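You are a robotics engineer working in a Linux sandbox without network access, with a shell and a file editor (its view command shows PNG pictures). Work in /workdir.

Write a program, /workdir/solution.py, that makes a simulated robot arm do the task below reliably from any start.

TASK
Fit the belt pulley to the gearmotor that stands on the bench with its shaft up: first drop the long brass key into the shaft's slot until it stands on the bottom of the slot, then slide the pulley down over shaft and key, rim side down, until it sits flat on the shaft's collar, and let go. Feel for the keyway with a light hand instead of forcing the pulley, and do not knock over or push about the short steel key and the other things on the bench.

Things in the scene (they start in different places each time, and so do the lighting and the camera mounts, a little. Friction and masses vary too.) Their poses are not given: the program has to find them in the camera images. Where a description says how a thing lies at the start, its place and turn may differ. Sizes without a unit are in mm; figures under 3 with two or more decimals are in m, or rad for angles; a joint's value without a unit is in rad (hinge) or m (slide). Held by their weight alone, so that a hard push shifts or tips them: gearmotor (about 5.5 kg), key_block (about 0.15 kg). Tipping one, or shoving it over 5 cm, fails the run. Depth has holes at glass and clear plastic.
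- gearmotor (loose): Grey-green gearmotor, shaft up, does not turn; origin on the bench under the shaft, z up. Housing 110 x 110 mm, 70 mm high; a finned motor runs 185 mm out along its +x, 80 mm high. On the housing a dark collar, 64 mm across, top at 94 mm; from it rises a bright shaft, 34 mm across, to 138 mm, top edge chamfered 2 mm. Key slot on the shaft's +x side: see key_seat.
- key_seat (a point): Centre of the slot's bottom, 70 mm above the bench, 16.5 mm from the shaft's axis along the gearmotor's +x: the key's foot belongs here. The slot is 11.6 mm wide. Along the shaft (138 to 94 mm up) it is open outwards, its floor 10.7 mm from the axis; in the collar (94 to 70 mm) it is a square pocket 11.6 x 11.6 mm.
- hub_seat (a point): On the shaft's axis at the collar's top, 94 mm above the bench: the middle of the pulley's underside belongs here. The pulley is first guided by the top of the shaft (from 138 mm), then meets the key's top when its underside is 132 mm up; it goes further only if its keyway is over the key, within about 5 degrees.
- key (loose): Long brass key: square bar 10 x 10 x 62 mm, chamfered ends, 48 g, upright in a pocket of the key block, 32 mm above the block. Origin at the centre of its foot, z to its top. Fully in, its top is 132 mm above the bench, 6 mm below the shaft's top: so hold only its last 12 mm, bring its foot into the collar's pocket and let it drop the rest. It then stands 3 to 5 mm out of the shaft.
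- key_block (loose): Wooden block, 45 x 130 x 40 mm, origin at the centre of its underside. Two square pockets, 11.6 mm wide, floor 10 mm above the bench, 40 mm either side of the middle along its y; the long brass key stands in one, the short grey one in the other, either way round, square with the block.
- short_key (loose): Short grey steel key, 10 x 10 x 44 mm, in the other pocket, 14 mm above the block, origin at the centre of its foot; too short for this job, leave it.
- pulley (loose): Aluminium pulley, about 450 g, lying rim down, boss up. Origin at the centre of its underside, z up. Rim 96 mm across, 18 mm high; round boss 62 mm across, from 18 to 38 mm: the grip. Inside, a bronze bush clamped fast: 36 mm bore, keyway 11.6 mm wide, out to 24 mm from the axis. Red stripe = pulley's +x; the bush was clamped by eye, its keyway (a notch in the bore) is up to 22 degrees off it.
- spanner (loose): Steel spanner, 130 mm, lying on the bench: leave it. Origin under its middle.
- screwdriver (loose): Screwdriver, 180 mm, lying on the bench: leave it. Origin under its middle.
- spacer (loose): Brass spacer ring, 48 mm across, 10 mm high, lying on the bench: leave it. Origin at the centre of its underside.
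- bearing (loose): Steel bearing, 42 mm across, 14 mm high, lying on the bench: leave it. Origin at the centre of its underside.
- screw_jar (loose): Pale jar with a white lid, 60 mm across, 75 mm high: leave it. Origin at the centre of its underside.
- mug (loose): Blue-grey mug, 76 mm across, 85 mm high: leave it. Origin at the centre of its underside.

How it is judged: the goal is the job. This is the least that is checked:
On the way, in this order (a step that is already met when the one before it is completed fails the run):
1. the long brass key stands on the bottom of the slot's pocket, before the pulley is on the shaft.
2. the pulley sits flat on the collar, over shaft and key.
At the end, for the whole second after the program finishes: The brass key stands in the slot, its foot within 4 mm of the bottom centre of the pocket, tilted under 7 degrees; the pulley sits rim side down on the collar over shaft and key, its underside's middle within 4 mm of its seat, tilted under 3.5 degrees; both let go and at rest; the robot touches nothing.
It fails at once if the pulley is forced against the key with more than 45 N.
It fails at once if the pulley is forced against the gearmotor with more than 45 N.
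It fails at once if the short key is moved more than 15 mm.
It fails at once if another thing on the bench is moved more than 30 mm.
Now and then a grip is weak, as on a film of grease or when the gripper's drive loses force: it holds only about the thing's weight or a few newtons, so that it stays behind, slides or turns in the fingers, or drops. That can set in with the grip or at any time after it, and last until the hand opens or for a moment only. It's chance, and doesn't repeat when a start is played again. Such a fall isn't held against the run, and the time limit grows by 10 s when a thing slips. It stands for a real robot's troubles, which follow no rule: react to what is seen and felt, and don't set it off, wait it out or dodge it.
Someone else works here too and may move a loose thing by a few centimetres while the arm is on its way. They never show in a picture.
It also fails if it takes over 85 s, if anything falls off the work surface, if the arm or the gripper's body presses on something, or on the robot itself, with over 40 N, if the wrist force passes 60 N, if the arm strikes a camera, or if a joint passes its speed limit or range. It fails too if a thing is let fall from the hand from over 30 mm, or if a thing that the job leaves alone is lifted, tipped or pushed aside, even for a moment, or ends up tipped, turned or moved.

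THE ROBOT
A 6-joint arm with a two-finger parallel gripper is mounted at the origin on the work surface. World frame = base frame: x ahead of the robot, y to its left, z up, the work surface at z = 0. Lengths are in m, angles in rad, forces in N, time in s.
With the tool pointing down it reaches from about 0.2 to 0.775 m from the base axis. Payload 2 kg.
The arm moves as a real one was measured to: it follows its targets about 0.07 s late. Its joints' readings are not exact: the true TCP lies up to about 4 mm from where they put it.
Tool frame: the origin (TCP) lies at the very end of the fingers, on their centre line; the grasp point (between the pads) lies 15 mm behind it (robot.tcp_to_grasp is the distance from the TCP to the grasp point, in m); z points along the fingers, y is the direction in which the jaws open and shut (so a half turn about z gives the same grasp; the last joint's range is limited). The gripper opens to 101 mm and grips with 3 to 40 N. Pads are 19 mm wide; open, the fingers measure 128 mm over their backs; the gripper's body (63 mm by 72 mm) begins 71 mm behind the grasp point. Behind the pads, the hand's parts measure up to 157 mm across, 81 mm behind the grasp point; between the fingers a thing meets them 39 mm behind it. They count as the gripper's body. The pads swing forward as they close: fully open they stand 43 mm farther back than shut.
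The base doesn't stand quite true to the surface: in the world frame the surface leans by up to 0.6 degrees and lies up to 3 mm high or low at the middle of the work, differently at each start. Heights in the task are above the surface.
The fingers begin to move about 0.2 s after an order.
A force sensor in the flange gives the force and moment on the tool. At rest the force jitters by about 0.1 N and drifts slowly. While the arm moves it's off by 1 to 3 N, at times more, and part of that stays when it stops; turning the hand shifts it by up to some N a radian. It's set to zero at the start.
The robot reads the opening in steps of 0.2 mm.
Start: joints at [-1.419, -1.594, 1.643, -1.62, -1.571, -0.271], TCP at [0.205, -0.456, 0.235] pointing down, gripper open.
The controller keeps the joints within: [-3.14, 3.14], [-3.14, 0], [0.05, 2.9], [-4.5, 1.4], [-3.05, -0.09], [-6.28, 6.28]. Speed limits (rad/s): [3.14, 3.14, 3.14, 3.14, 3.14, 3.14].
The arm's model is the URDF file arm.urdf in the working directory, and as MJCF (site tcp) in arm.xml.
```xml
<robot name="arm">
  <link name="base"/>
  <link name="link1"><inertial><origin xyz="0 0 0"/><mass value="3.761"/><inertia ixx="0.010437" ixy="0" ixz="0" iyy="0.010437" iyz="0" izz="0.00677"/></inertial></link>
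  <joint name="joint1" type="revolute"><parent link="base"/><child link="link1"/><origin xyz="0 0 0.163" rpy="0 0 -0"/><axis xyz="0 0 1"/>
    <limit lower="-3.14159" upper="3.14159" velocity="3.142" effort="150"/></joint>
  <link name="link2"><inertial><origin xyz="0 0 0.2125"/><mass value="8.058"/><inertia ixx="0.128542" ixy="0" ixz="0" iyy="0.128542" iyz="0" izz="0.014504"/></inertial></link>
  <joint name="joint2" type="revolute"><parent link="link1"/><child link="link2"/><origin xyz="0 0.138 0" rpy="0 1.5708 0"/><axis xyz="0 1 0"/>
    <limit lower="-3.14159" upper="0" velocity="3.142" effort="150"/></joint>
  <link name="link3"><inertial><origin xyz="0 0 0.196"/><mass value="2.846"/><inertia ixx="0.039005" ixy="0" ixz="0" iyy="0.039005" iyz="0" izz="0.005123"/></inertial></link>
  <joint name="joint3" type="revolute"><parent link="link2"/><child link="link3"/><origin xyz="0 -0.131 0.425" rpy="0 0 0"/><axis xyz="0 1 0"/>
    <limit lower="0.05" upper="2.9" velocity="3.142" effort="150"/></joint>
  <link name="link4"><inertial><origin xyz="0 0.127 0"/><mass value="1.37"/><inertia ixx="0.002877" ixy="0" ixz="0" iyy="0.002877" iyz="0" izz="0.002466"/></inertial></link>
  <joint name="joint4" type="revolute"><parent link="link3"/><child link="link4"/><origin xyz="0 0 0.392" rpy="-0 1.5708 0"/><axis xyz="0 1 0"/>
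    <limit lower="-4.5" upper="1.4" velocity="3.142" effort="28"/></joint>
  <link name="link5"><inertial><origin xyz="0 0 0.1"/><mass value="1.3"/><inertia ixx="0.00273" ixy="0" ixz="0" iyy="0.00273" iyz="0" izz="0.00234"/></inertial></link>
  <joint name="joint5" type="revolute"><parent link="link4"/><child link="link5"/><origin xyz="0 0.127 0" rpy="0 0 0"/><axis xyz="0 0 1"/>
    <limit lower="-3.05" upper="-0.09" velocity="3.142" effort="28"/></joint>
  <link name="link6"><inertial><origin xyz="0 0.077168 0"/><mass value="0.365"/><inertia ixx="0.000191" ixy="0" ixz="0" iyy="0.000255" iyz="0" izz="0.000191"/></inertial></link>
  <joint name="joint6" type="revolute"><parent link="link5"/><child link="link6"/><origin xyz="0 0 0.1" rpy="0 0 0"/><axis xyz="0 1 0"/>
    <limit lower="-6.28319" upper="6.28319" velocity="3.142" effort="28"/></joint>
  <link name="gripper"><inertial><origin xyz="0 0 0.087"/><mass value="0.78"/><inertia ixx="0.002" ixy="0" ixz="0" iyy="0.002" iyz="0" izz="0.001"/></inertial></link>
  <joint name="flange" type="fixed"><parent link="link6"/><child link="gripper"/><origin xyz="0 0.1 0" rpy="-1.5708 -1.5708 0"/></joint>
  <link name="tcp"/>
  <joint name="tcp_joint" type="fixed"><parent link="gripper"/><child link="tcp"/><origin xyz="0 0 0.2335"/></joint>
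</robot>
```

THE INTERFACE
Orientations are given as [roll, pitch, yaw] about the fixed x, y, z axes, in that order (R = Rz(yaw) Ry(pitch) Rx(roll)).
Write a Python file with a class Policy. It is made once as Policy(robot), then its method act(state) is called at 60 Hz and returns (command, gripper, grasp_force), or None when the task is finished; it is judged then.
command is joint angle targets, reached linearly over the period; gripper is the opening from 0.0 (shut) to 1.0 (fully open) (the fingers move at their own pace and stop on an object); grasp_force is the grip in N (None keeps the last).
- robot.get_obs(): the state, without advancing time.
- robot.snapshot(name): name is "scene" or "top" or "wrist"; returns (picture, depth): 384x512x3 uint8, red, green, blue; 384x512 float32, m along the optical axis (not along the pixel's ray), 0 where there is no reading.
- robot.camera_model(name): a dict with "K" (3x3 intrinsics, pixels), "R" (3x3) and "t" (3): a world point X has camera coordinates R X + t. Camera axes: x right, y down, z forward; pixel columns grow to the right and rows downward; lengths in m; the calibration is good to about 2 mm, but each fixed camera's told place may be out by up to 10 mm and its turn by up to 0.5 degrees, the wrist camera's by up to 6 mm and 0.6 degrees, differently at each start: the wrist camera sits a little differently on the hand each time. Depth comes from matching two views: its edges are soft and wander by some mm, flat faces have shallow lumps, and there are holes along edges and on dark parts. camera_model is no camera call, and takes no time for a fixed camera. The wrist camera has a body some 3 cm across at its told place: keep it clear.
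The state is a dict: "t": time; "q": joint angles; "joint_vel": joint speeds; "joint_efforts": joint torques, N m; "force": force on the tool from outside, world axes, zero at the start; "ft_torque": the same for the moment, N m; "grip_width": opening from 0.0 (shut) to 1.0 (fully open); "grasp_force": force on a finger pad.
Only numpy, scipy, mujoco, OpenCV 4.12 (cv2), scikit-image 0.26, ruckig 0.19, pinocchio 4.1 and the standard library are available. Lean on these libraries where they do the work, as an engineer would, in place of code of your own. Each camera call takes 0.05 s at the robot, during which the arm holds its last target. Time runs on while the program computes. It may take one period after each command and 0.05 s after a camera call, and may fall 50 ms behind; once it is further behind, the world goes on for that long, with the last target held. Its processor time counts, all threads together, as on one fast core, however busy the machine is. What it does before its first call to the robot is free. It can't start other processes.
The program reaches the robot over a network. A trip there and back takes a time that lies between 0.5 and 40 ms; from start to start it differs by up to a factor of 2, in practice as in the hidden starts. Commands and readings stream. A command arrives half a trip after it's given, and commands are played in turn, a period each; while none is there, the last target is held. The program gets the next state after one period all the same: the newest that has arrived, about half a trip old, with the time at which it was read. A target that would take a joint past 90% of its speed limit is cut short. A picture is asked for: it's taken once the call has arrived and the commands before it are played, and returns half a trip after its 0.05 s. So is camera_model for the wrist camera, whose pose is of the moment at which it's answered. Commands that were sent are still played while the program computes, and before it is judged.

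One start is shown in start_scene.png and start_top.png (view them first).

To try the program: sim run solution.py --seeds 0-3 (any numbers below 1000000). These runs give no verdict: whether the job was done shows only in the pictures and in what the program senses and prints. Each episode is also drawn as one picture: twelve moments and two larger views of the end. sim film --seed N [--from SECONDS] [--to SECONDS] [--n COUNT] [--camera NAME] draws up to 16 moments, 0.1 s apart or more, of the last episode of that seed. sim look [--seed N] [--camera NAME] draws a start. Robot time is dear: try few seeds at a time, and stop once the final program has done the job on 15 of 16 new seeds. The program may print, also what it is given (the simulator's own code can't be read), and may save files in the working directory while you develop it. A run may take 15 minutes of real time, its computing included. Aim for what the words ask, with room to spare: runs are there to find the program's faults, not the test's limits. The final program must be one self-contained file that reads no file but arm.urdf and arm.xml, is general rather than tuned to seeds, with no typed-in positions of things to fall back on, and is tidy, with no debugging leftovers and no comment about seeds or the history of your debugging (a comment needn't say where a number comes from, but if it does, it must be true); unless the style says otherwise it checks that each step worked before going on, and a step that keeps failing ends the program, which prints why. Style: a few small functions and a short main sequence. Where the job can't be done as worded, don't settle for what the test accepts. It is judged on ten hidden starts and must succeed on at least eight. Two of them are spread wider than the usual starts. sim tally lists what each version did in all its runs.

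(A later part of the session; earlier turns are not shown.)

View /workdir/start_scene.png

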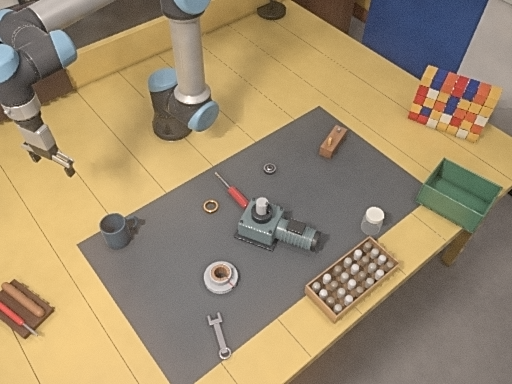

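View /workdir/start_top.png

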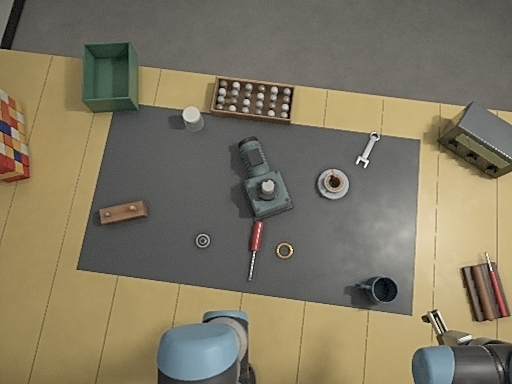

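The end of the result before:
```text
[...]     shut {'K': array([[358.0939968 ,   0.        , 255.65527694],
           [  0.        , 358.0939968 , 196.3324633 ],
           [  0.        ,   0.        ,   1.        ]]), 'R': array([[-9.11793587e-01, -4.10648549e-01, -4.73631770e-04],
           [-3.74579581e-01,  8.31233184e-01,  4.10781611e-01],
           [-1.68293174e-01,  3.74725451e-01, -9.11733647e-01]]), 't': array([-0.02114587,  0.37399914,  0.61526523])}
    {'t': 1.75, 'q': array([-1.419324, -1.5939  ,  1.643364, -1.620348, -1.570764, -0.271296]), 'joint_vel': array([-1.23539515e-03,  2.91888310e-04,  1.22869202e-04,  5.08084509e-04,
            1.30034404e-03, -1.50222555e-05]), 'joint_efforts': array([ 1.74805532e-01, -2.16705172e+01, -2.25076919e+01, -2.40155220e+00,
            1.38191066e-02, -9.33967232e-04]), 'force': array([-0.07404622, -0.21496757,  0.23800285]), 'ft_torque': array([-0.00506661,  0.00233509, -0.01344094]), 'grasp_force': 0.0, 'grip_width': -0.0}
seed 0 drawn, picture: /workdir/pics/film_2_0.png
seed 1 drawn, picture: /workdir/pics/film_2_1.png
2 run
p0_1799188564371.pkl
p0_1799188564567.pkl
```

```bash
cd /workdir; cat > a0.py <<'E'
import pickle,glob,numpy as np,cv2,mujoco
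np.set_printoptions(precision=4,suppress=True)
m=mujoco.MjModel.from_xml_path('arm.xml');d=mujoco.MjData(m)
def cloud(dep,c):
    v,u=np.indices(dep.shape);K=c['K']
    P=np.stack([(u-K[0,2])/K[0,0]*dep,(v-K[1,2])/K[1,1]*dep,dep],-1)
    return (P-c['t'])@c['R']
rows=[]
for f in sorted(glob.glob('d/p0*')):
    D=pickle.load(open(f,'rb'))
    im,dep,c,st=D['shut']
    d.qpos[:]=st['q'];mujoco.mj_kinematics(m,d);R=d.site_xmat[0].reshape(3,3);p=d.site_xpos[0]
    print(R,p,'\ncam in tool',R.T@c['R'].T,R.T@(-c['R'].T@c['t']-p))
    for n in['top','scene']:print(n,-D[n][2]['R'].T@D[n][2]['t'])
    P=cloud(D['top'][1],D['top'][2])
    cm=lambda x,a,b:cv2.applyColorMap(np.clip((x-a)/(b-a)*255,0,255).astype('uint8'),cv2.COLORMAP_TURBO)
    rows.append(np.hstack([im[...,::-1],cm(dep,0,.5),cm(P[...,2],-.02,.15)]))
    print(dep[dep>0].min())
cv2.imwrite('m.png',np.vstack(rows))
E
python a0.py
```

View /workdir/m.png

View /workdir/pics/film_2_0.png

```text
[[ 0.4103 -0.912   0.    ]
 [-0.912  -0.4103 -0.0001]
 [ 0.0001 -0.     -1.    ]] [ 0.2052 -0.456   0.235 ] 
cam in tool [[ 0.0004 -0.9117 -0.4109]
 [ 1.      0.0006 -0.0003]
 [ 0.0005 -0.4109  0.9117]] [ 0.0937  0.0211 -0.1723]
top [ 0.2904 -0.0239  1.2207]
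scene [ 1.1533 -0.5684  1.1372]
0.09137049
[[ 0.4103 -0.9119 -0.    ]
 [-0.9119 -0.4103  0.0001]
 [-0.0001 -0.     -1.    ]] [ 0.2052 -0.4559  0.2349] 
cam in tool [[ 0.0004 -0.9118 -0.4107]
 [ 1.      0.0005 -0.0002]
 [ 0.0004 -0.4107  0.9118]] [ 0.0937  0.0211 -0.1724]
top [ 0.303  -0.0434  1.2036]
scene [ 1.1395 -0.5554  1.184 ]
0.09171681
```

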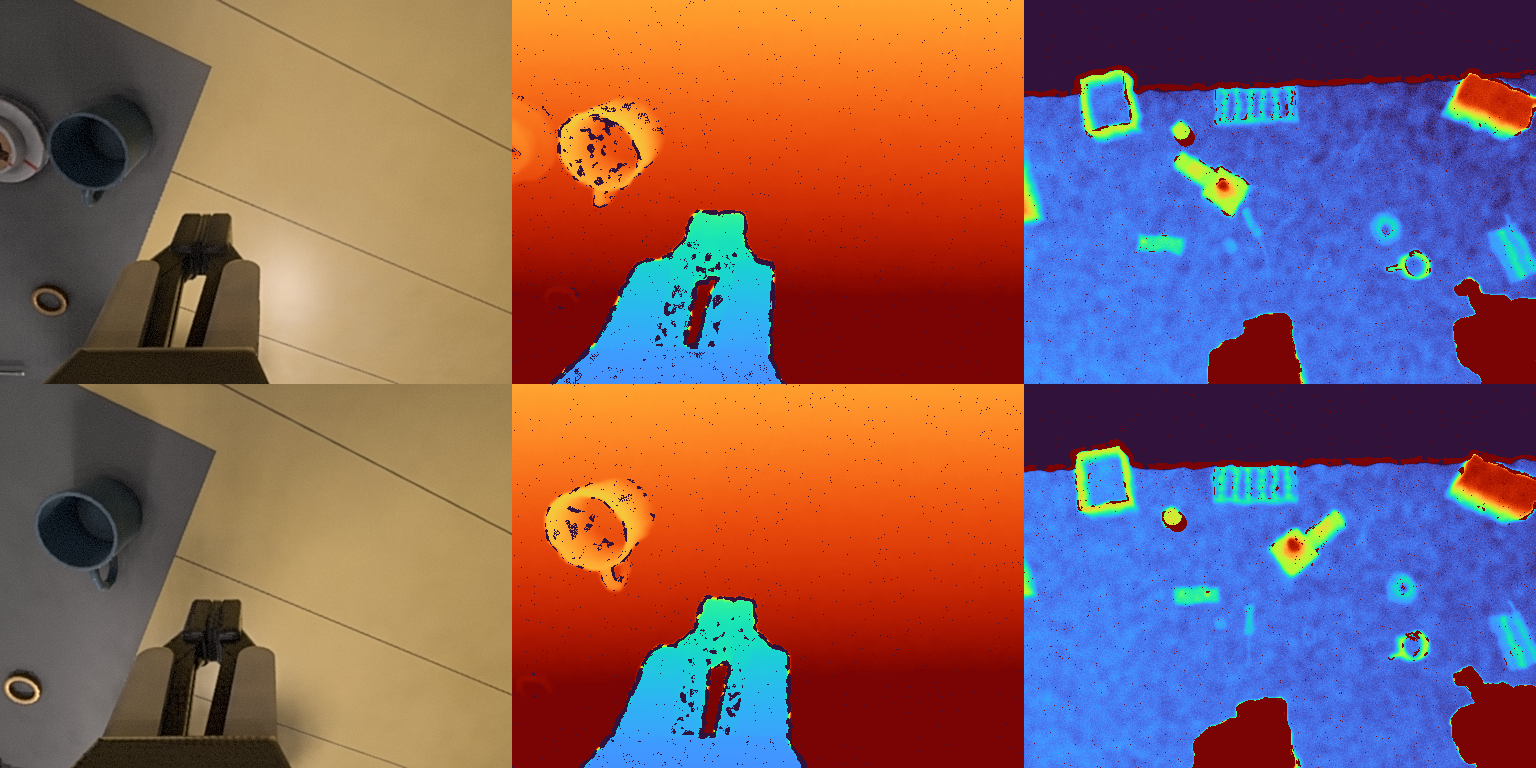

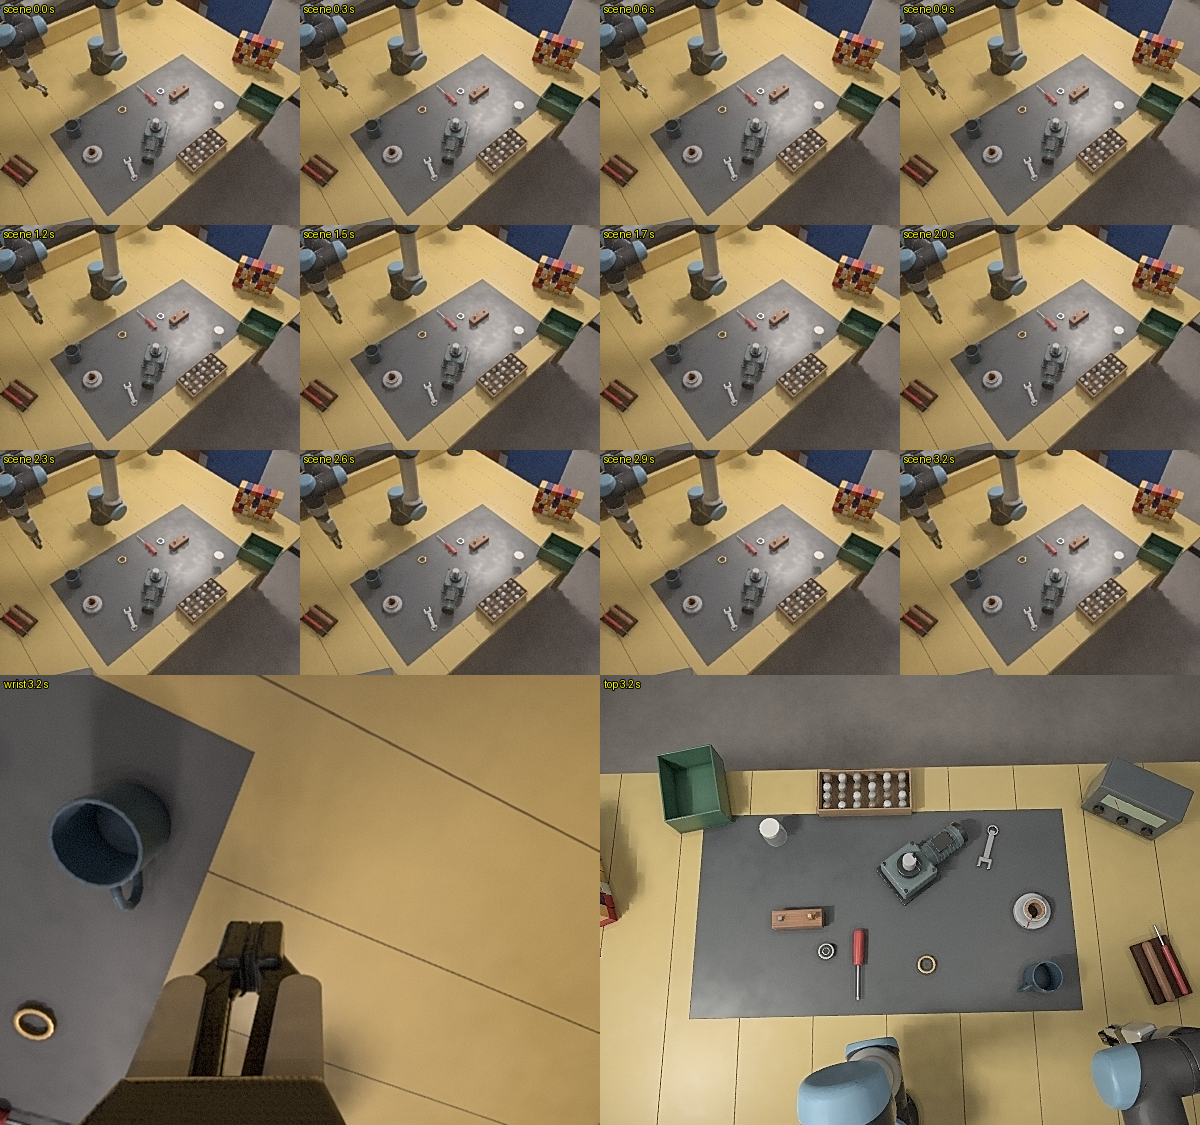

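```bash
cd /workdir; cat > base.py <<'E'
import numpy as np, cv2, mujoco, pickle, time
from scipy.spatial.transform import Rotation as Rot
cv2.setNumThreads(1)
M=mujoco.MjModel.from_xml_path('arm.xml');Dd=mujoco.MjData(M)
def fk(q):
    Dd.qpos[:]=q;mujoco.mj_kinematics(M,Dd);return Dd.site_xpos[0].copy(),Dd.site_xmat[0].reshape(3,3).copy()
def ik(p,R,q):
    q=q.copy();J=np.zeros((6,6))
    for _ in range(20):
        p0,R0=fk(q);e=np.r_[p-p0,Rot.from_matrix(R@R0.T).as_rotvec()]
        if e@e<1e-12:break
        mujoco.mj_comPos(M,Dd);mujoco.mj_jacSite(M,Dd,J[:3],J[3:],0);q+=np.linalg.solve(J.T@J+1e-6*np.eye(6),J.T@e)
    return q
def down(y): return Rot.from_euler('xyz',[np.pi,0,y]).as_matrix()
def cloud(dep,c):
    v,u=np.indices(dep.shape);K=c['K']
    P=np.stack([(u-K[0,2])/K[0,0]*dep,(v-K[1,2])/K[1,1]*dep,dep],-1)
    return (P-c['t'])@c['R']
def h_motor(x,y):
    r=np.hypot(x,y)
    return np.select([r<.017,r<.032,(abs(x)<.055)&(abs(y)<.055),(x>0)&(x<.185)&(abs(y)<.033)],[.138,.094,.07,.072])
def h_block(x,y): return .04*((abs(x)<.0225)&(abs(y)<.065))
def h_pulley(x,y):
    r=np.hypot(x,y);return np.select([r<.018,r<.031,r<.048],[.005,.038,.018])
def heightmap(dep,c,cell=.004):
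    P=cloud(dep,c)[dep>0];P=P[(P[:,0]>.1)&(P[:,0]<.9)&(abs(P[:,1])<.7)]
    S=P[::7];A=np.c_[S[:,:2],np.ones(len(S))];w=np.zeros(3)
    for tol in(.025,.012,.006,.005):
        k=abs(S[:,2]-A@w)<tol;w=np.linalg.lstsq(A[k],S[k,2],rcond=None)[0]
    h=P[:,2]-P[:,:2]@w[:2]-w[2]
    H=np.zeros((201,351),'f4');np.maximum.at(H,(np.rint((P[:,0]-.1)/cell).astype(int),np.rint((P[:,1]+.7)/cell).astype(int)),h)
    return cv2.medianBlur(H,3),w
def match(H,f,rad,yaws,cell=.004):
    n=int(rad/cell);x,y=np.mgrid[-n:n+1,-n:n+1]*cell;Hp=np.pad(H,n);best=[]
    for a in yaws:
        T=f(x*np.cos(a)+y*np.sin(a),y*np.cos(a)-x*np.sin(a)).astype('f4')
        m=cv2.dilate((T>0).astype('f4'),np.ones((9,9)));T=cv2.GaussianBlur(T,(0,0),1.2)
        S=cv2.matchTemplate(Hp,T,cv2.TM_SQDIFF,mask=m)/(T*T).sum()
        i,j=np.unravel_index(S.argmin(),S.shape);best.append((S[i,j],.1+i*cell,j*cell-.7,a))
    return min(best)
class Base:
    def __init__(s,r): s.r=r;s.g=s.run();s.open=1.;s.f=20;s.D={}
    def act(s,st):
        s.st=st
        if not hasattr(s,'q'): s.q=np.array(st['q'])
        for _ in s.g: return s.q,s.open,s.f
        pickle.dump(s.D,open('d/%s_%d.pkl'%(s.name,time.time()*1000),'wb'))
    def wait(s,t):
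        for i in range(int(t*60)): yield
    def move(s,p,R,v=.35):
        p0,R0=fk(s.q);w=Rot.from_matrix(R@R0.T).as_rotvec();p=np.array(p)
        n=int(60*max(.4,np.linalg.norm(p-p0)/v,np.linalg.norm(w)/1.2))
        for i in range(1,n+1):
            u=i/n;u=u**3*(10-15*u+6*u*u)
            s.q=ik(p0+u*(p-p0),Rot.from_rotvec(u*w).as_matrix()@R0,s.q);yield
    def snap(s,k,n='wrist'):
        yield from s.wait(.3)
        s.D[k]=(*s.r.snapshot(n),s.r.camera_model(n),s.st)
E
cat base.py > p1.py; cat >> p1.py <<'E'
class Policy(Base):
    name='p1'
    def run(s):
        yield from s.snap('top','top');yield from s.snap('scene','scene')
        yield from s.snap('open')
        t=time.process_time()
        H,w=heightmap(*s.D['top'][1:3])
        g=match(H,h_motor,.2,np.radians(np.arange(-180,180,8)));b=match(H,h_block,.09,np.radians(np.arange(-90,90,10)));p=match(H,h_pulley,.07,[0])
        print(g,b,p,w,time.process_time()-t);s.D['co']=(g,b,p)
        s.open=0;yield from s.wait(1.2);yield from s.snap('shut')
        for nm,o,z,op in(('p',p,.038,1),('g',g,.138,.25),('b',b,.072,.25)):
            s.open=op
            yield from s.move([o[1],o[2],.22],down(o[3]));yield from s.snap(nm+'hi')
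            for i,(dx,dz,da) in enumerate([(0,.05,0),(0,.02,0),(-.06,.02,0),(0,.02,1.5),(0,.02,0),(0,.02,-1.5)]):
                R=down(o[3]+da)
                yield from s.move(np.array([o[1],o[2],z+dz+(.02 if nm=='p' else 0)])+R[:,0]*dx,R,.15);yield from s.snap(nm+str(i))
            yield from s.move([o[1],o[2],.22],down(o[3]))
E
sim run p1.py --seeds 0-2
cat > a1.py <<'E'
from base import *
import glob,sys
cm=lambda x,a,b:cv2.applyColorMap(np.clip((x-a)/(b-a)*255,0,255).astype('uint8'),cv2.COLORMAP_TURBO)
D=pickle.load(open(sorted(glob.glob('d/p1*'))[0],'rb'))
rows=[]
for n,z in zip('pgb',(.05,.15,.08)):
    rows.append(np.hstack([D[n+'1'][0][...,::-1],D[n+'2'][0][...,::-1],cm(cloud(*D[n+'2'][1:3])[...,2],-.01,z)]))
cv2.imwrite('m.png',np.vstack(rows))
E
python a1.py
```

View /workdir/m.png

```text
seed 0: ran (35.0 s, 0.42 s of it while the program computed)
  peaks (forces smoothed over 0.04 s; joint_speed as a share of its limit): {'wrist_N': 2.43, 'joint_speed': 0.87}
  printed:
    (np.float32(0.08050167), np.float64(0.628), np.float64(-0.06799999999999995), np.float64(-0.9075712110370514)) (np.float32(0.08640586), np.float64(0.512), np.float64(0.2320000000000001), np.float64(0.0)) (np.float32(0.0977797), np.float64(0.52), np.float64(-0.39999999999999997), 0) [-0.00033322  0.00750762  0.00311074] 0.333855899
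seed 1: ran (35.48 s, 0.42 s of it while the program computed)
  peaks (forces smoothed over 0.04 s; joint_speed as a share of its limit): {'wrist_N': 2.59, 'joint_speed': 0.9}
  printed:
    (np.float32(0.040924862), np.float64(0.56), np.float64(0.16000000000000003), np.float64(0.9075712110370514)) (np.float32(0.07393903), np.float64(0.41200000000000003), np.float64(0.3640000000000001), np.float64(-0.17453292519943295)) (np.float32(0.0757533), np.float64(0.42800000000000005), np.float64(-0.32399999999999995), 0) [-0.00989002  0.00718122  0.00518893] 0.330185829
seed 2: ran (34.81 s, 0.42 s of it while the program computed)
  peaks (forces smoothed over 0.04 s; joint_speed as a share of its limit): {'wrist_N': 2.94, 'joint_speed': 0.73}; upsets: ['gearmotor was moved 19 mm at 15.2 s']
  printed:
    (np.float32(0.040889185), np.float64(0.524), np.float64(0.008000000000000007), np.float64(-0.3490658503988659)) (np.float32(0.07008269), np.float64(0.612), np.float64(0.276), np.float64(0.0)) (np.float32(0.08980864), np.float64(0.584), np.float64(-0.25199999999999995), 0) [0.0062883  0.00834122 0.00172845] 0.332196719
seed 0 drawn, picture: /workdir/pics/film_5_0.png
seed 1 drawn, picture: /workdir/pics/film_5_1.png
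seed 2 drawn, picture: /workdir/pics/film_5_2.png
3 run
```

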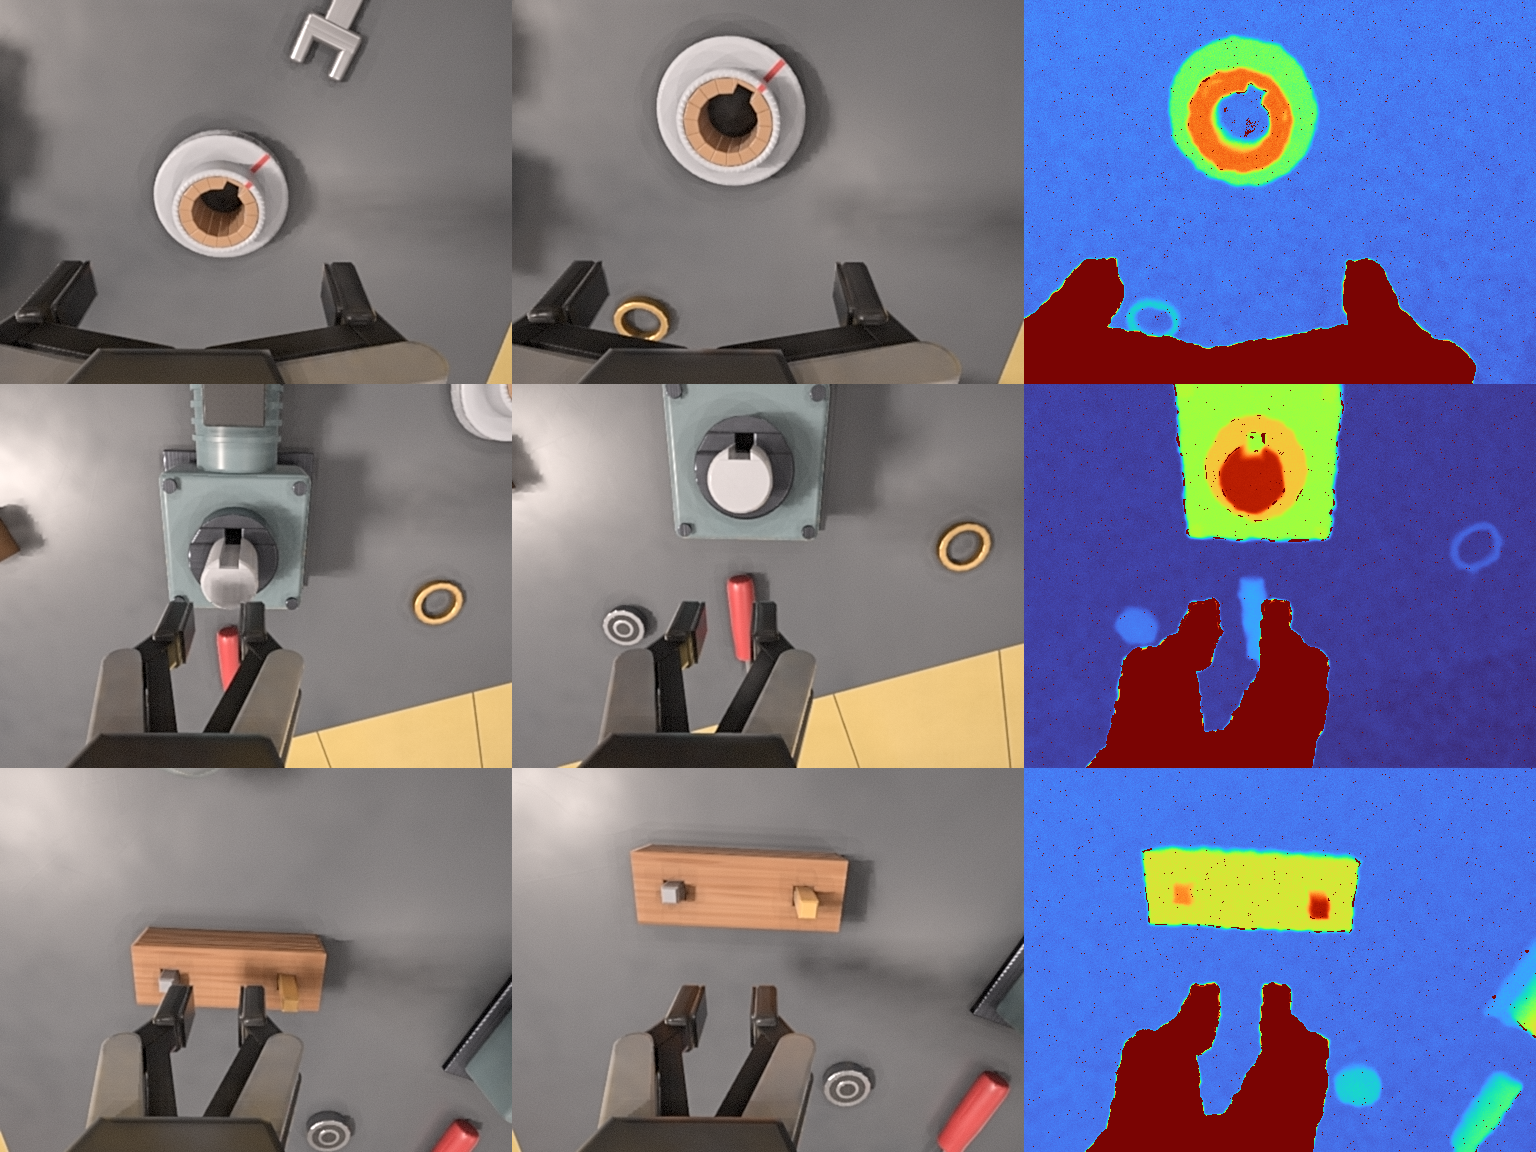

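```bash
cd /workdir; cat > a1.py <<'E'
from base import *
import glob,sys
rows=[]
for f in sorted(glob.glob('d/p1*')):
    D=pickle.load(open(f,'rb'))
    cr=lambda k,u,v,h=80:cv2.resize(D[k][0][v-h:v+h,u-h:u+h,::-1],(400,400),interpolation=cv2.INTER_CUBIC)
    rows.append(np.hstack([cr('p2',220,110),cr('g1',230,160),cr('g2',230,85),cr('b2',230,125,110),cr('shut',210,240,50)]))
cv2.imwrite('m.png',np.vstack(rows))
E
python a1.py
```

View /workdir/m.png

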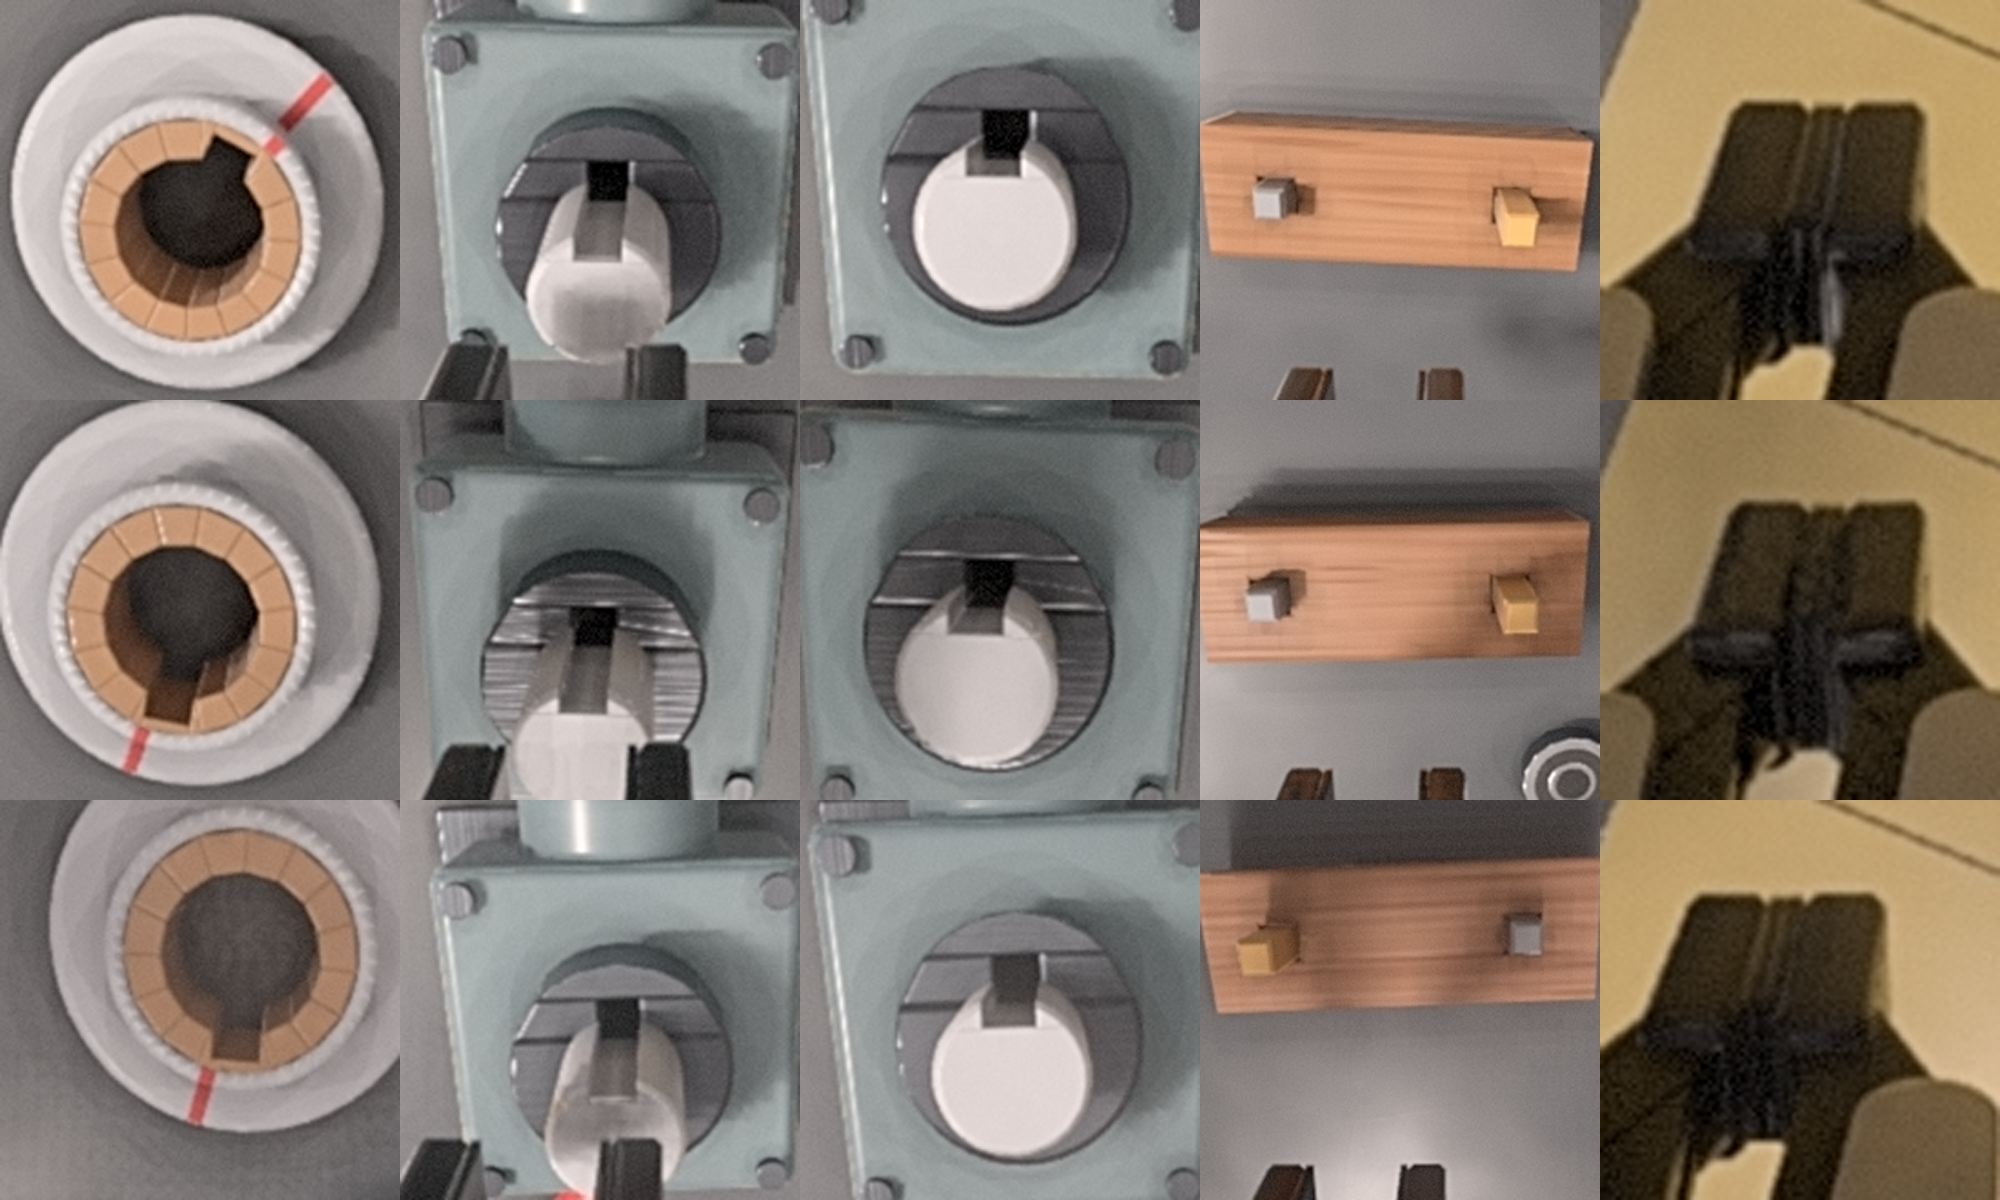

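```bash
cd /workdir; cat > a2.py <<'E'
from base import *
import glob,sys
from scipy.ndimage import map_coordinates
from scipy.optimize import least_squares
np.set_printoptions(precision=2,suppress=True,linewidth=150)
def T(p=(0,0,0),w=(0,0,0)):
    X=np.eye(4);X[:3,:3]=Rot.from_rotvec(w).as_matrix();X[:3,3]=p;return X
def ap(X,P):return P@X[:3,:3].T+X[:3,3]
inv=np.linalg.inv
def arc(r,z,a=0,b=360,n=48):
    t=np.radians(np.linspace(a,b,n,endpoint=False)+(b-a)/n/2)
    return np.c_[r*np.cos(t),r*np.sin(t),z+0*t,-np.sin(t),np.cos(t),0*t]*1e-3
def line(a,b,n=8):
    a,b=np.array(a,float),np.array(b,float);t=np.linspace(.15,.85,n)[:,None]
    return np.c_[a+t*(b-a),np.tile((b-a)/np.linalg.norm(b-a),(n,1))]*1e-3
def poly(pts,z,n=8): return np.vstack([line((*a,z),(*b,z),n) for a,b in zip(pts,pts[1:])])
def rect(x,y,z,n):return poly([(x,y),(-x,y),(-x,-y),(x,-y),(x,y)],z,n)
MOD={'p':[arc(48,18),arc(18.2,38,30,330),poly([(17,5.8),(24,5.8),(24,-5.8),(17,-5.8)],38,5)],
'g':[arc(32,94,-110,110),arc(17,136,90,270,24),poly([(15,5.8),(10.7,5.8),(10.7,-5.8),(15,-5.8)],138,5),poly([(16,5.8),(22.3,5.8),(22.3,-5.8),(16,-5.8)],94,5)],
'b':[rect(22.5,65,40,16)]}
def proj(K,P):return P[:,:2]/P[:,2:]*K[0,0]+K[:2,2]
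def edges(im,K,X,E,rng):
    u=proj(K,ap(X,E[:,:3]));t=proj(K,ap(X,E[:,:3]+E[:,3:]))-u;n=t[:,::-1]*[1,-1]/np.linalg.norm(t,axis=1)[:,None]
    s=np.arange(-rng-.75,rng+.8,.25);S=(u[:,None]+s[:,None]*n[:,None]).astype('f4')
    v=cv2.remap(im,S[...,0],S[...,1],cv2.INTER_CUBIC,borderMode=cv2.BORDER_REPLICATE);g=np.linalg.norm(v[:,6:]-v[:,:-6],axis=2);s=s[3:-3]
    i=(g*np.exp(-.5*(s/rng/1.5)**2)).argmax(1)
    return u+s[i,None]*n,n
def fit(v,X,E):
    im=cv2.GaussianBlur(v[0].astype('f4'),(0,0),.7);c=v[2];C=np.eye(4);C[:3,:3]=c['R'];C[:3,3]=c['t']
    for rng in(6,4,2.5,2):
        u,n=edges(im,c['K'],C@X,E,rng)
        f=lambda x:((proj(c['K'],ap(C@X@T(x[:3]*1e-3,(0,0,x[3]*.02)),E[:,:3]))-u)*n).sum(1)
        r=least_squares(f,np.zeros(4),loss='cauchy',f_scale=rng/5);X=X@T(r.x[:3]*1e-3,(0,0,r.x[3]*.02))
    return X,r.fun,C
def hp(x,y):
    return h_pulley(x,y)*~((x>0)&(x<.024)&(abs(y)<.0058))
def local(v,f,o,yaws,cell=.002):
    P=cloud(*v[1:3]);k=(v[1]>0);tp,tR=fk(v[3]['q']);k&=P[...,2]<tp[2]-.008;P=P[k][::5]
    P=P[np.hypot(*(P[:,:2]-o[1:3]).T)<.11];
    best=None
    from scipy.optimize import minimize
    def cost(x):
        Q=ap(inv(T((x[0],x[1],0),(0,0,x[2]))),P);r=Q[:,2]-f(Q[:,0],Q[:,1]);return np.minimum(abs(r-np.median(r)),.01).mean()
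    x=np.array(o[1:4],float)
    for st in(.008,.004,.002,.001):
        x=min([x+[a*st,b*st,0] for a in(-2,-1,0,1,2) for b in(-2,-1,0,1,2)],key=cost)
        x=min([x+[0,0,a] for a in yaws],key=cost)
    return T((x[0],x[1],0),(0,0,x[2])),P
if __name__=='__main__':
  for f in sorted(glob.glob('d/p1*')):
    D=pickle.load(open(f,'rb'));print(f);out={};ims=[]
    for nm,o,hf in zip('gbp',D['co'],(h_motor,h_block,hp)):
        row=[]
        for k in['hi',*'012345']:
            v=D[nm+k];X,P=local(v,hf,o,np.radians(np.arange(-180,180,6) if nm=='p' else np.arange(-6,7)))
            Q=ap(inv(X),P);X[2,3]=np.median(Q[:,2]-hf(Q[:,0],Q[:,1]))
            E=np.vstack(MOD[nm]);X,r,C=fit(v,X,E)
            Q=ap(inv(X),P);h=hf(Q[:,0],Q[:,1])
            lev={'g':[0,.07,.094,.138],'b':[0,.04],'p':[0,.018,.038]}[nm]
            print(nm+k,X[:3,3]*1e3,'%.1f'%np.degrees(np.arctan2(X[1,0],X[0,0])),'inl %.2f'%(abs(r)<.6).mean(),np.array([np.median(a) for a in np.split(r,np.cumsum([len(e) for e in MOD[nm]])[:-1])]),'depth z',np.array([np.median(P[h==l,2]-l) for l in lev])*1e3)
            out[nm+k]=X
            c=proj(v[2]['K'],ap(C@X,E[:,:3]));m=c.mean(0);S=2.2 if nm!='b' else 1.2
            im=cv2.warpAffine(v[0][...,::-1],np.array([[S,0,140-S*m[0]],[0,S,140-S*m[1]]]),(280,280),flags=cv2.INTER_CUBIC)
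            for a in (c-m)*S+140:cv2.circle(im,tuple(np.rint(a).astype(int)),1,(0,255,0),-1)
            row.append(im)
        ims.append(np.hstack(row))
    pickle.dump(out,open(f.replace('p1','fit'),'wb'))
  cv2.imwrite('m.png',np.vstack(ims))
E
python a2.py
```

View /workdir/m.png

```text
d/p1_1799188717975.pkl
ghi [508.62  11.22  -1.74] -20.1 inl 0.83 [-0.02  0.02 -0.23  0.04] depth z [ 0.39 -0.72 -0.47 -1.18]
g0 [525.24   2.11  -1.92] -20.5 inl 0.84 [-0.03  0.26 -0.54  0.1 ] depth z [ 0.48 -0.6  -0.37 -1.09]
g1 [525.4    2.06  -0.81] -20.7 inl 0.77 [-0.2   0.26 -0.25  0.03] depth z [ 0.61 -0.48 -0.43 -1.01]
g2 [525.67   0.9    0.33] -21.1 inl 0.88 [-0.03  0.22 -0.5   0.  ] depth z [ 0.16 -0.69 -0.74 -0.82]
g3 [528.87  -3.89   0.48] -19.3 inl 0.57 [-0.19  0.14 -1.02  0.19] depth z [ 0.89 -0.44 -0.52 -1.55]
g4 [525.4    1.98  -0.76] -20.7 inl 0.75 [-0.25  0.28 -0.19  0.05] depth z [ 0.53 -0.48 -0.41 -1.16]
g5 [532.72   6.19  -2.37] -22.8 inl 0.69 [ 0.02 -0.31 -0.28  0.06] depth z [ 0.35 -0.72 -0.01 -0.38]
bhi [594.79 273.28   3.77] -2.7 inl 1.00 [-0.01] depth z [3.05 2.01]
b0 [594.96 273.74   3.39] -2.5 inl 0.92 [0.01] depth z [3.41 2.16]
b1 [594.87 273.94   3.22] -2.4 inl 0.89 [0.01] depth z [3.5  2.21]
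b2 [594.68 272.9    2.86] -2.6 inl 0.98 [-0.03] depth z [3.11 2.17]
b3 [599.36 269.07   2.53] -2.5 inl 0.77 [0.01] depth z [3.7  2.53]
b4 [595.03 273.88   3.32] -2.5 inl 0.91 [0.04] depth z [3.49 2.15]
b5 [598.95 278.65   3.21] -2.5 inl 0.80 [-0.03] depth z [3.09 2.35]
phi [ 569.75 -248.44    0.06] -30.5 inl 0.77 [ 0.15 -0.47  0.82] depth z [-0.89 -1.87 -3.13]
p0 [ 569.32 -248.09   -0.98] -29.3 inl 0.82 [ 0.22 -0.48  0.27] depth z [-0.55 -1.44 -2.18]
p1 [ 569.2  -248.02   -1.26] -29.2 inl 0.86 [ 0.25 -0.45  0.49] depth z [-0.46 -1.37 -2.08]
p2 [ 569.36 -249.1    -1.11] -29.2 inl 0.85 [ 0.07 -0.35  0.5 ] depth z [-0.83 -1.5  -2.17]
p3 [ 573.92 -252.8    -1.37] -29.0 inl 0.88 [ 0.23 -0.48  0.29] depth z [-0.35 -1.2  -2.08]
p4 [ 569.36 -248.02   -0.98] -29.3 inl 0.85 [ 0.15 -0.39  0.5 ] depth z [-0.47 -1.26 -2.17]
p5 [ 573.51 -243.06   -0.85] -28.6 inl 0.99 [ 0.05 -0.26  0.27] depth z [-0.73 -1.41 -1.97]
d/p1_1799188719379.pkl
ghi [622.76 -62.06   4.08] -54.8 inl 0.69 [ 0.04  0.   -0.72 -0.04] depth z [8.65 7.1  7.   6.29]
g0 [622.76 -62.56   5.13] -55.3 inl 0.71 [-0.05 -0.01 -0.66 -0.22] depth z [8.37 6.98 7.1  6.4 ]
g1 [622.67 -62.66   4.85] -56.2 inl 0.75 [ 0.03 -0.   -0.26 -0.02] depth z [8.31 6.87 7.1  6.18]
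g2 [622.34 -64.44   7.32] -53.9 inl 0.56 [-0.02  0.08 -0.21  0.  ] depth z [8.12 6.56 6.46 6.09]
g3 [621.06 -68.6    5.01] -52.5 inl 0.72 [ 0.06  0.22 -0.2   0.02] depth z [8.92 7.12 7.42 6.59]
g4 [622.62 -62.87   5.05] -56.0 inl 0.68 [-0.08  0.08 -0.27 -0.21] depth z [8.29 6.79 6.94 5.94]
g5 [629.3  -63.21   3.11] -55.3 inl 0.67 [ 0.02  0.41 -0.24  0.24] depth z [8.   6.91 7.32 6.63]
bhi [497.25 231.93   7.97] 0.9 inl 0.95 [-0.] depth z [9.59 8.2 ]
b0 [497.76 231.07   7.77] 1.1 inl 0.86 [-0.01] depth z [9.33 8.05]
b1 [497.99 230.84   7.89] 0.9 inl 0.89 [0.02] depth z [9.23 7.84]
b2 [497.54 230.21   7.24] 0.8 inl 0.92 [-0.01] depth z [8.94 7.7 ]
b3 [500.51 226.79   7.09] 0.9 inl 0.83 [0.01] depth z [9.35 8.3 ]
b4 [498.08 230.78   8.03] 1.1 inl 0.88 [-0.02] depth z [9.19 7.82]
b5 [500.8  233.8    7.92] 1.1 inl 0.64 [-0.2] depth z [9.   7.85]
phi [ 508.81 -393.17    5.77] 169.4 inl 0.83 [ 0.22 -0.51  0.52] depth z [6.63 5.66 4.68]
p0 [ 508.95 -394.58    5.06] 168.1 inl 0.86 [ 0.2  -0.37  0.44] depth z [6.3  5.43 4.84]
p1 [ 508.84 -394.87    4.58] 168.5 inl 0.81 [ 0.27 -0.26  0.25] depth z [6.24 5.42 4.86]
p2 [ 508.93 -395.66    4.71] 168.7 inl 0.86 [ 0.19 -0.3   0.36] depth z [5.92 5.12 4.49]
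p3 [ 511.83 -398.55    4.63] 168.9 inl 0.84 [ 0.14 -0.44  0.31] depth z [6.31 5.59 4.84]
p4 [ 508.91 -394.82    4.66] 168.7 inl 0.83 [ 0.21 -0.37  0.28] depth z [6.25 5.35 4.81]
p5 [ 512.21 -391.71    4.77] 168.3 inl 0.88 [ 0.18 -0.31  0.29] depth z [6.11 5.22 4.82]
d/p1_1799188720067.pkl
ghi [562.18 149.17  -0.84] 54.7 inl 0.78 [-0.16  0.   -0.26 -0.46] depth z [3.97 2.39 2.48 1.62]
g0 [562.24 148.69  -2.62] 54.7 inl 0.68 [-0.05  0.19 -0.15 -0.24] depth z [3.83 2.42 2.53 1.6 ]
g1 [562.58 149.18   0.15] 53.5 inl 0.64 [-0.16  0.11 -0.23 -0.5 ] depth z [3.68 2.34 2.28 1.15]
g2 [563.71 149.71   1.04] 53.2 inl 0.68 [-0.17  0.05 -0.38 -0.09] depth z [3.69 1.9  1.81 1.58]
g3 [568.07 141.83   0.87] 56.5 inl 0.57 [-0.08  0.03 -0.81 -0.3 ] depth z [4.08 2.46 2.89 2.23]
g4 [562.61 149.21   0.36] 53.4 inl 0.60 [-0.19  0.17 -0.19 -0.53] depth z [3.68 2.26 2.3  0.96]
g5 [568.84 156.33  -0.61] 50.4 inl 0.71 [ 0.14 -0.19 -0.06  0.03] depth z [3.78 2.3  2.65 2.1 ]
bhi [413.61 358.96   2.85] -7.8 inl 0.98 [-0.02] depth z [4.33 3.31]
b0 [414.04 358.64   2.73] -7.8 inl 0.98 [0.03] depth z [4.03 3.07]
b1 [414.16 358.53   2.97] -7.8 inl 0.92 [0.] depth z [3.95 3.11]
b2 [414.11 357.82   2.47] -7.8 inl 0.92 [0.02] depth z [4.15 2.86]
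b3 [410.33 351.27   3.77] -7.8 inl 0.77 [-0.] depth z [4.13 3.2 ]
b4 [414.31 358.44   2.99] -7.7 inl 0.94 [0.01] depth z [3.95 3.05]
b5 [421.19 354.67   3.61] -8.0 inl 0.81 [0.06] depth z [4.27 3.2 ]
phi [ 431.58 -332.31    3.88] 175.6 inl 0.99 [ 0.1  -0.27  0.26] depth z [4.64 3.67 2.64]
p0 [ 431.9  -333.      3.45] 175.4 inl 0.96 [ 0.06 -0.22  0.28] depth z [4.45 3.46 2.85]
p1 [ 431.95 -333.22    3.39] 175.6 inl 0.94 [ 0.23 -0.25  0.29] depth z [4.31 3.34 2.97]
p2 [ 431.8  -333.78    2.85] 175.5 inl 0.99 [ 0.11 -0.13  0.25] depth z [4.37 3.22 2.67]
p3 [ 429.   -340.89    3.45] 176.0 inl 0.90 [ 0.27 -0.25  0.48] depth z [4.39 3.47 2.89]
p4 [ 431.95 -333.22    3.42] 175.7 inl 0.95 [ 0.14 -0.23  0.3 ] depth z [4.32 3.42 2.89]
p5 [ 439.86 -335.44    3.22] 175.2 inl 0.93 [ 0.21 -0.37  0.23] depth z [4.53 3.55 2.93]
```

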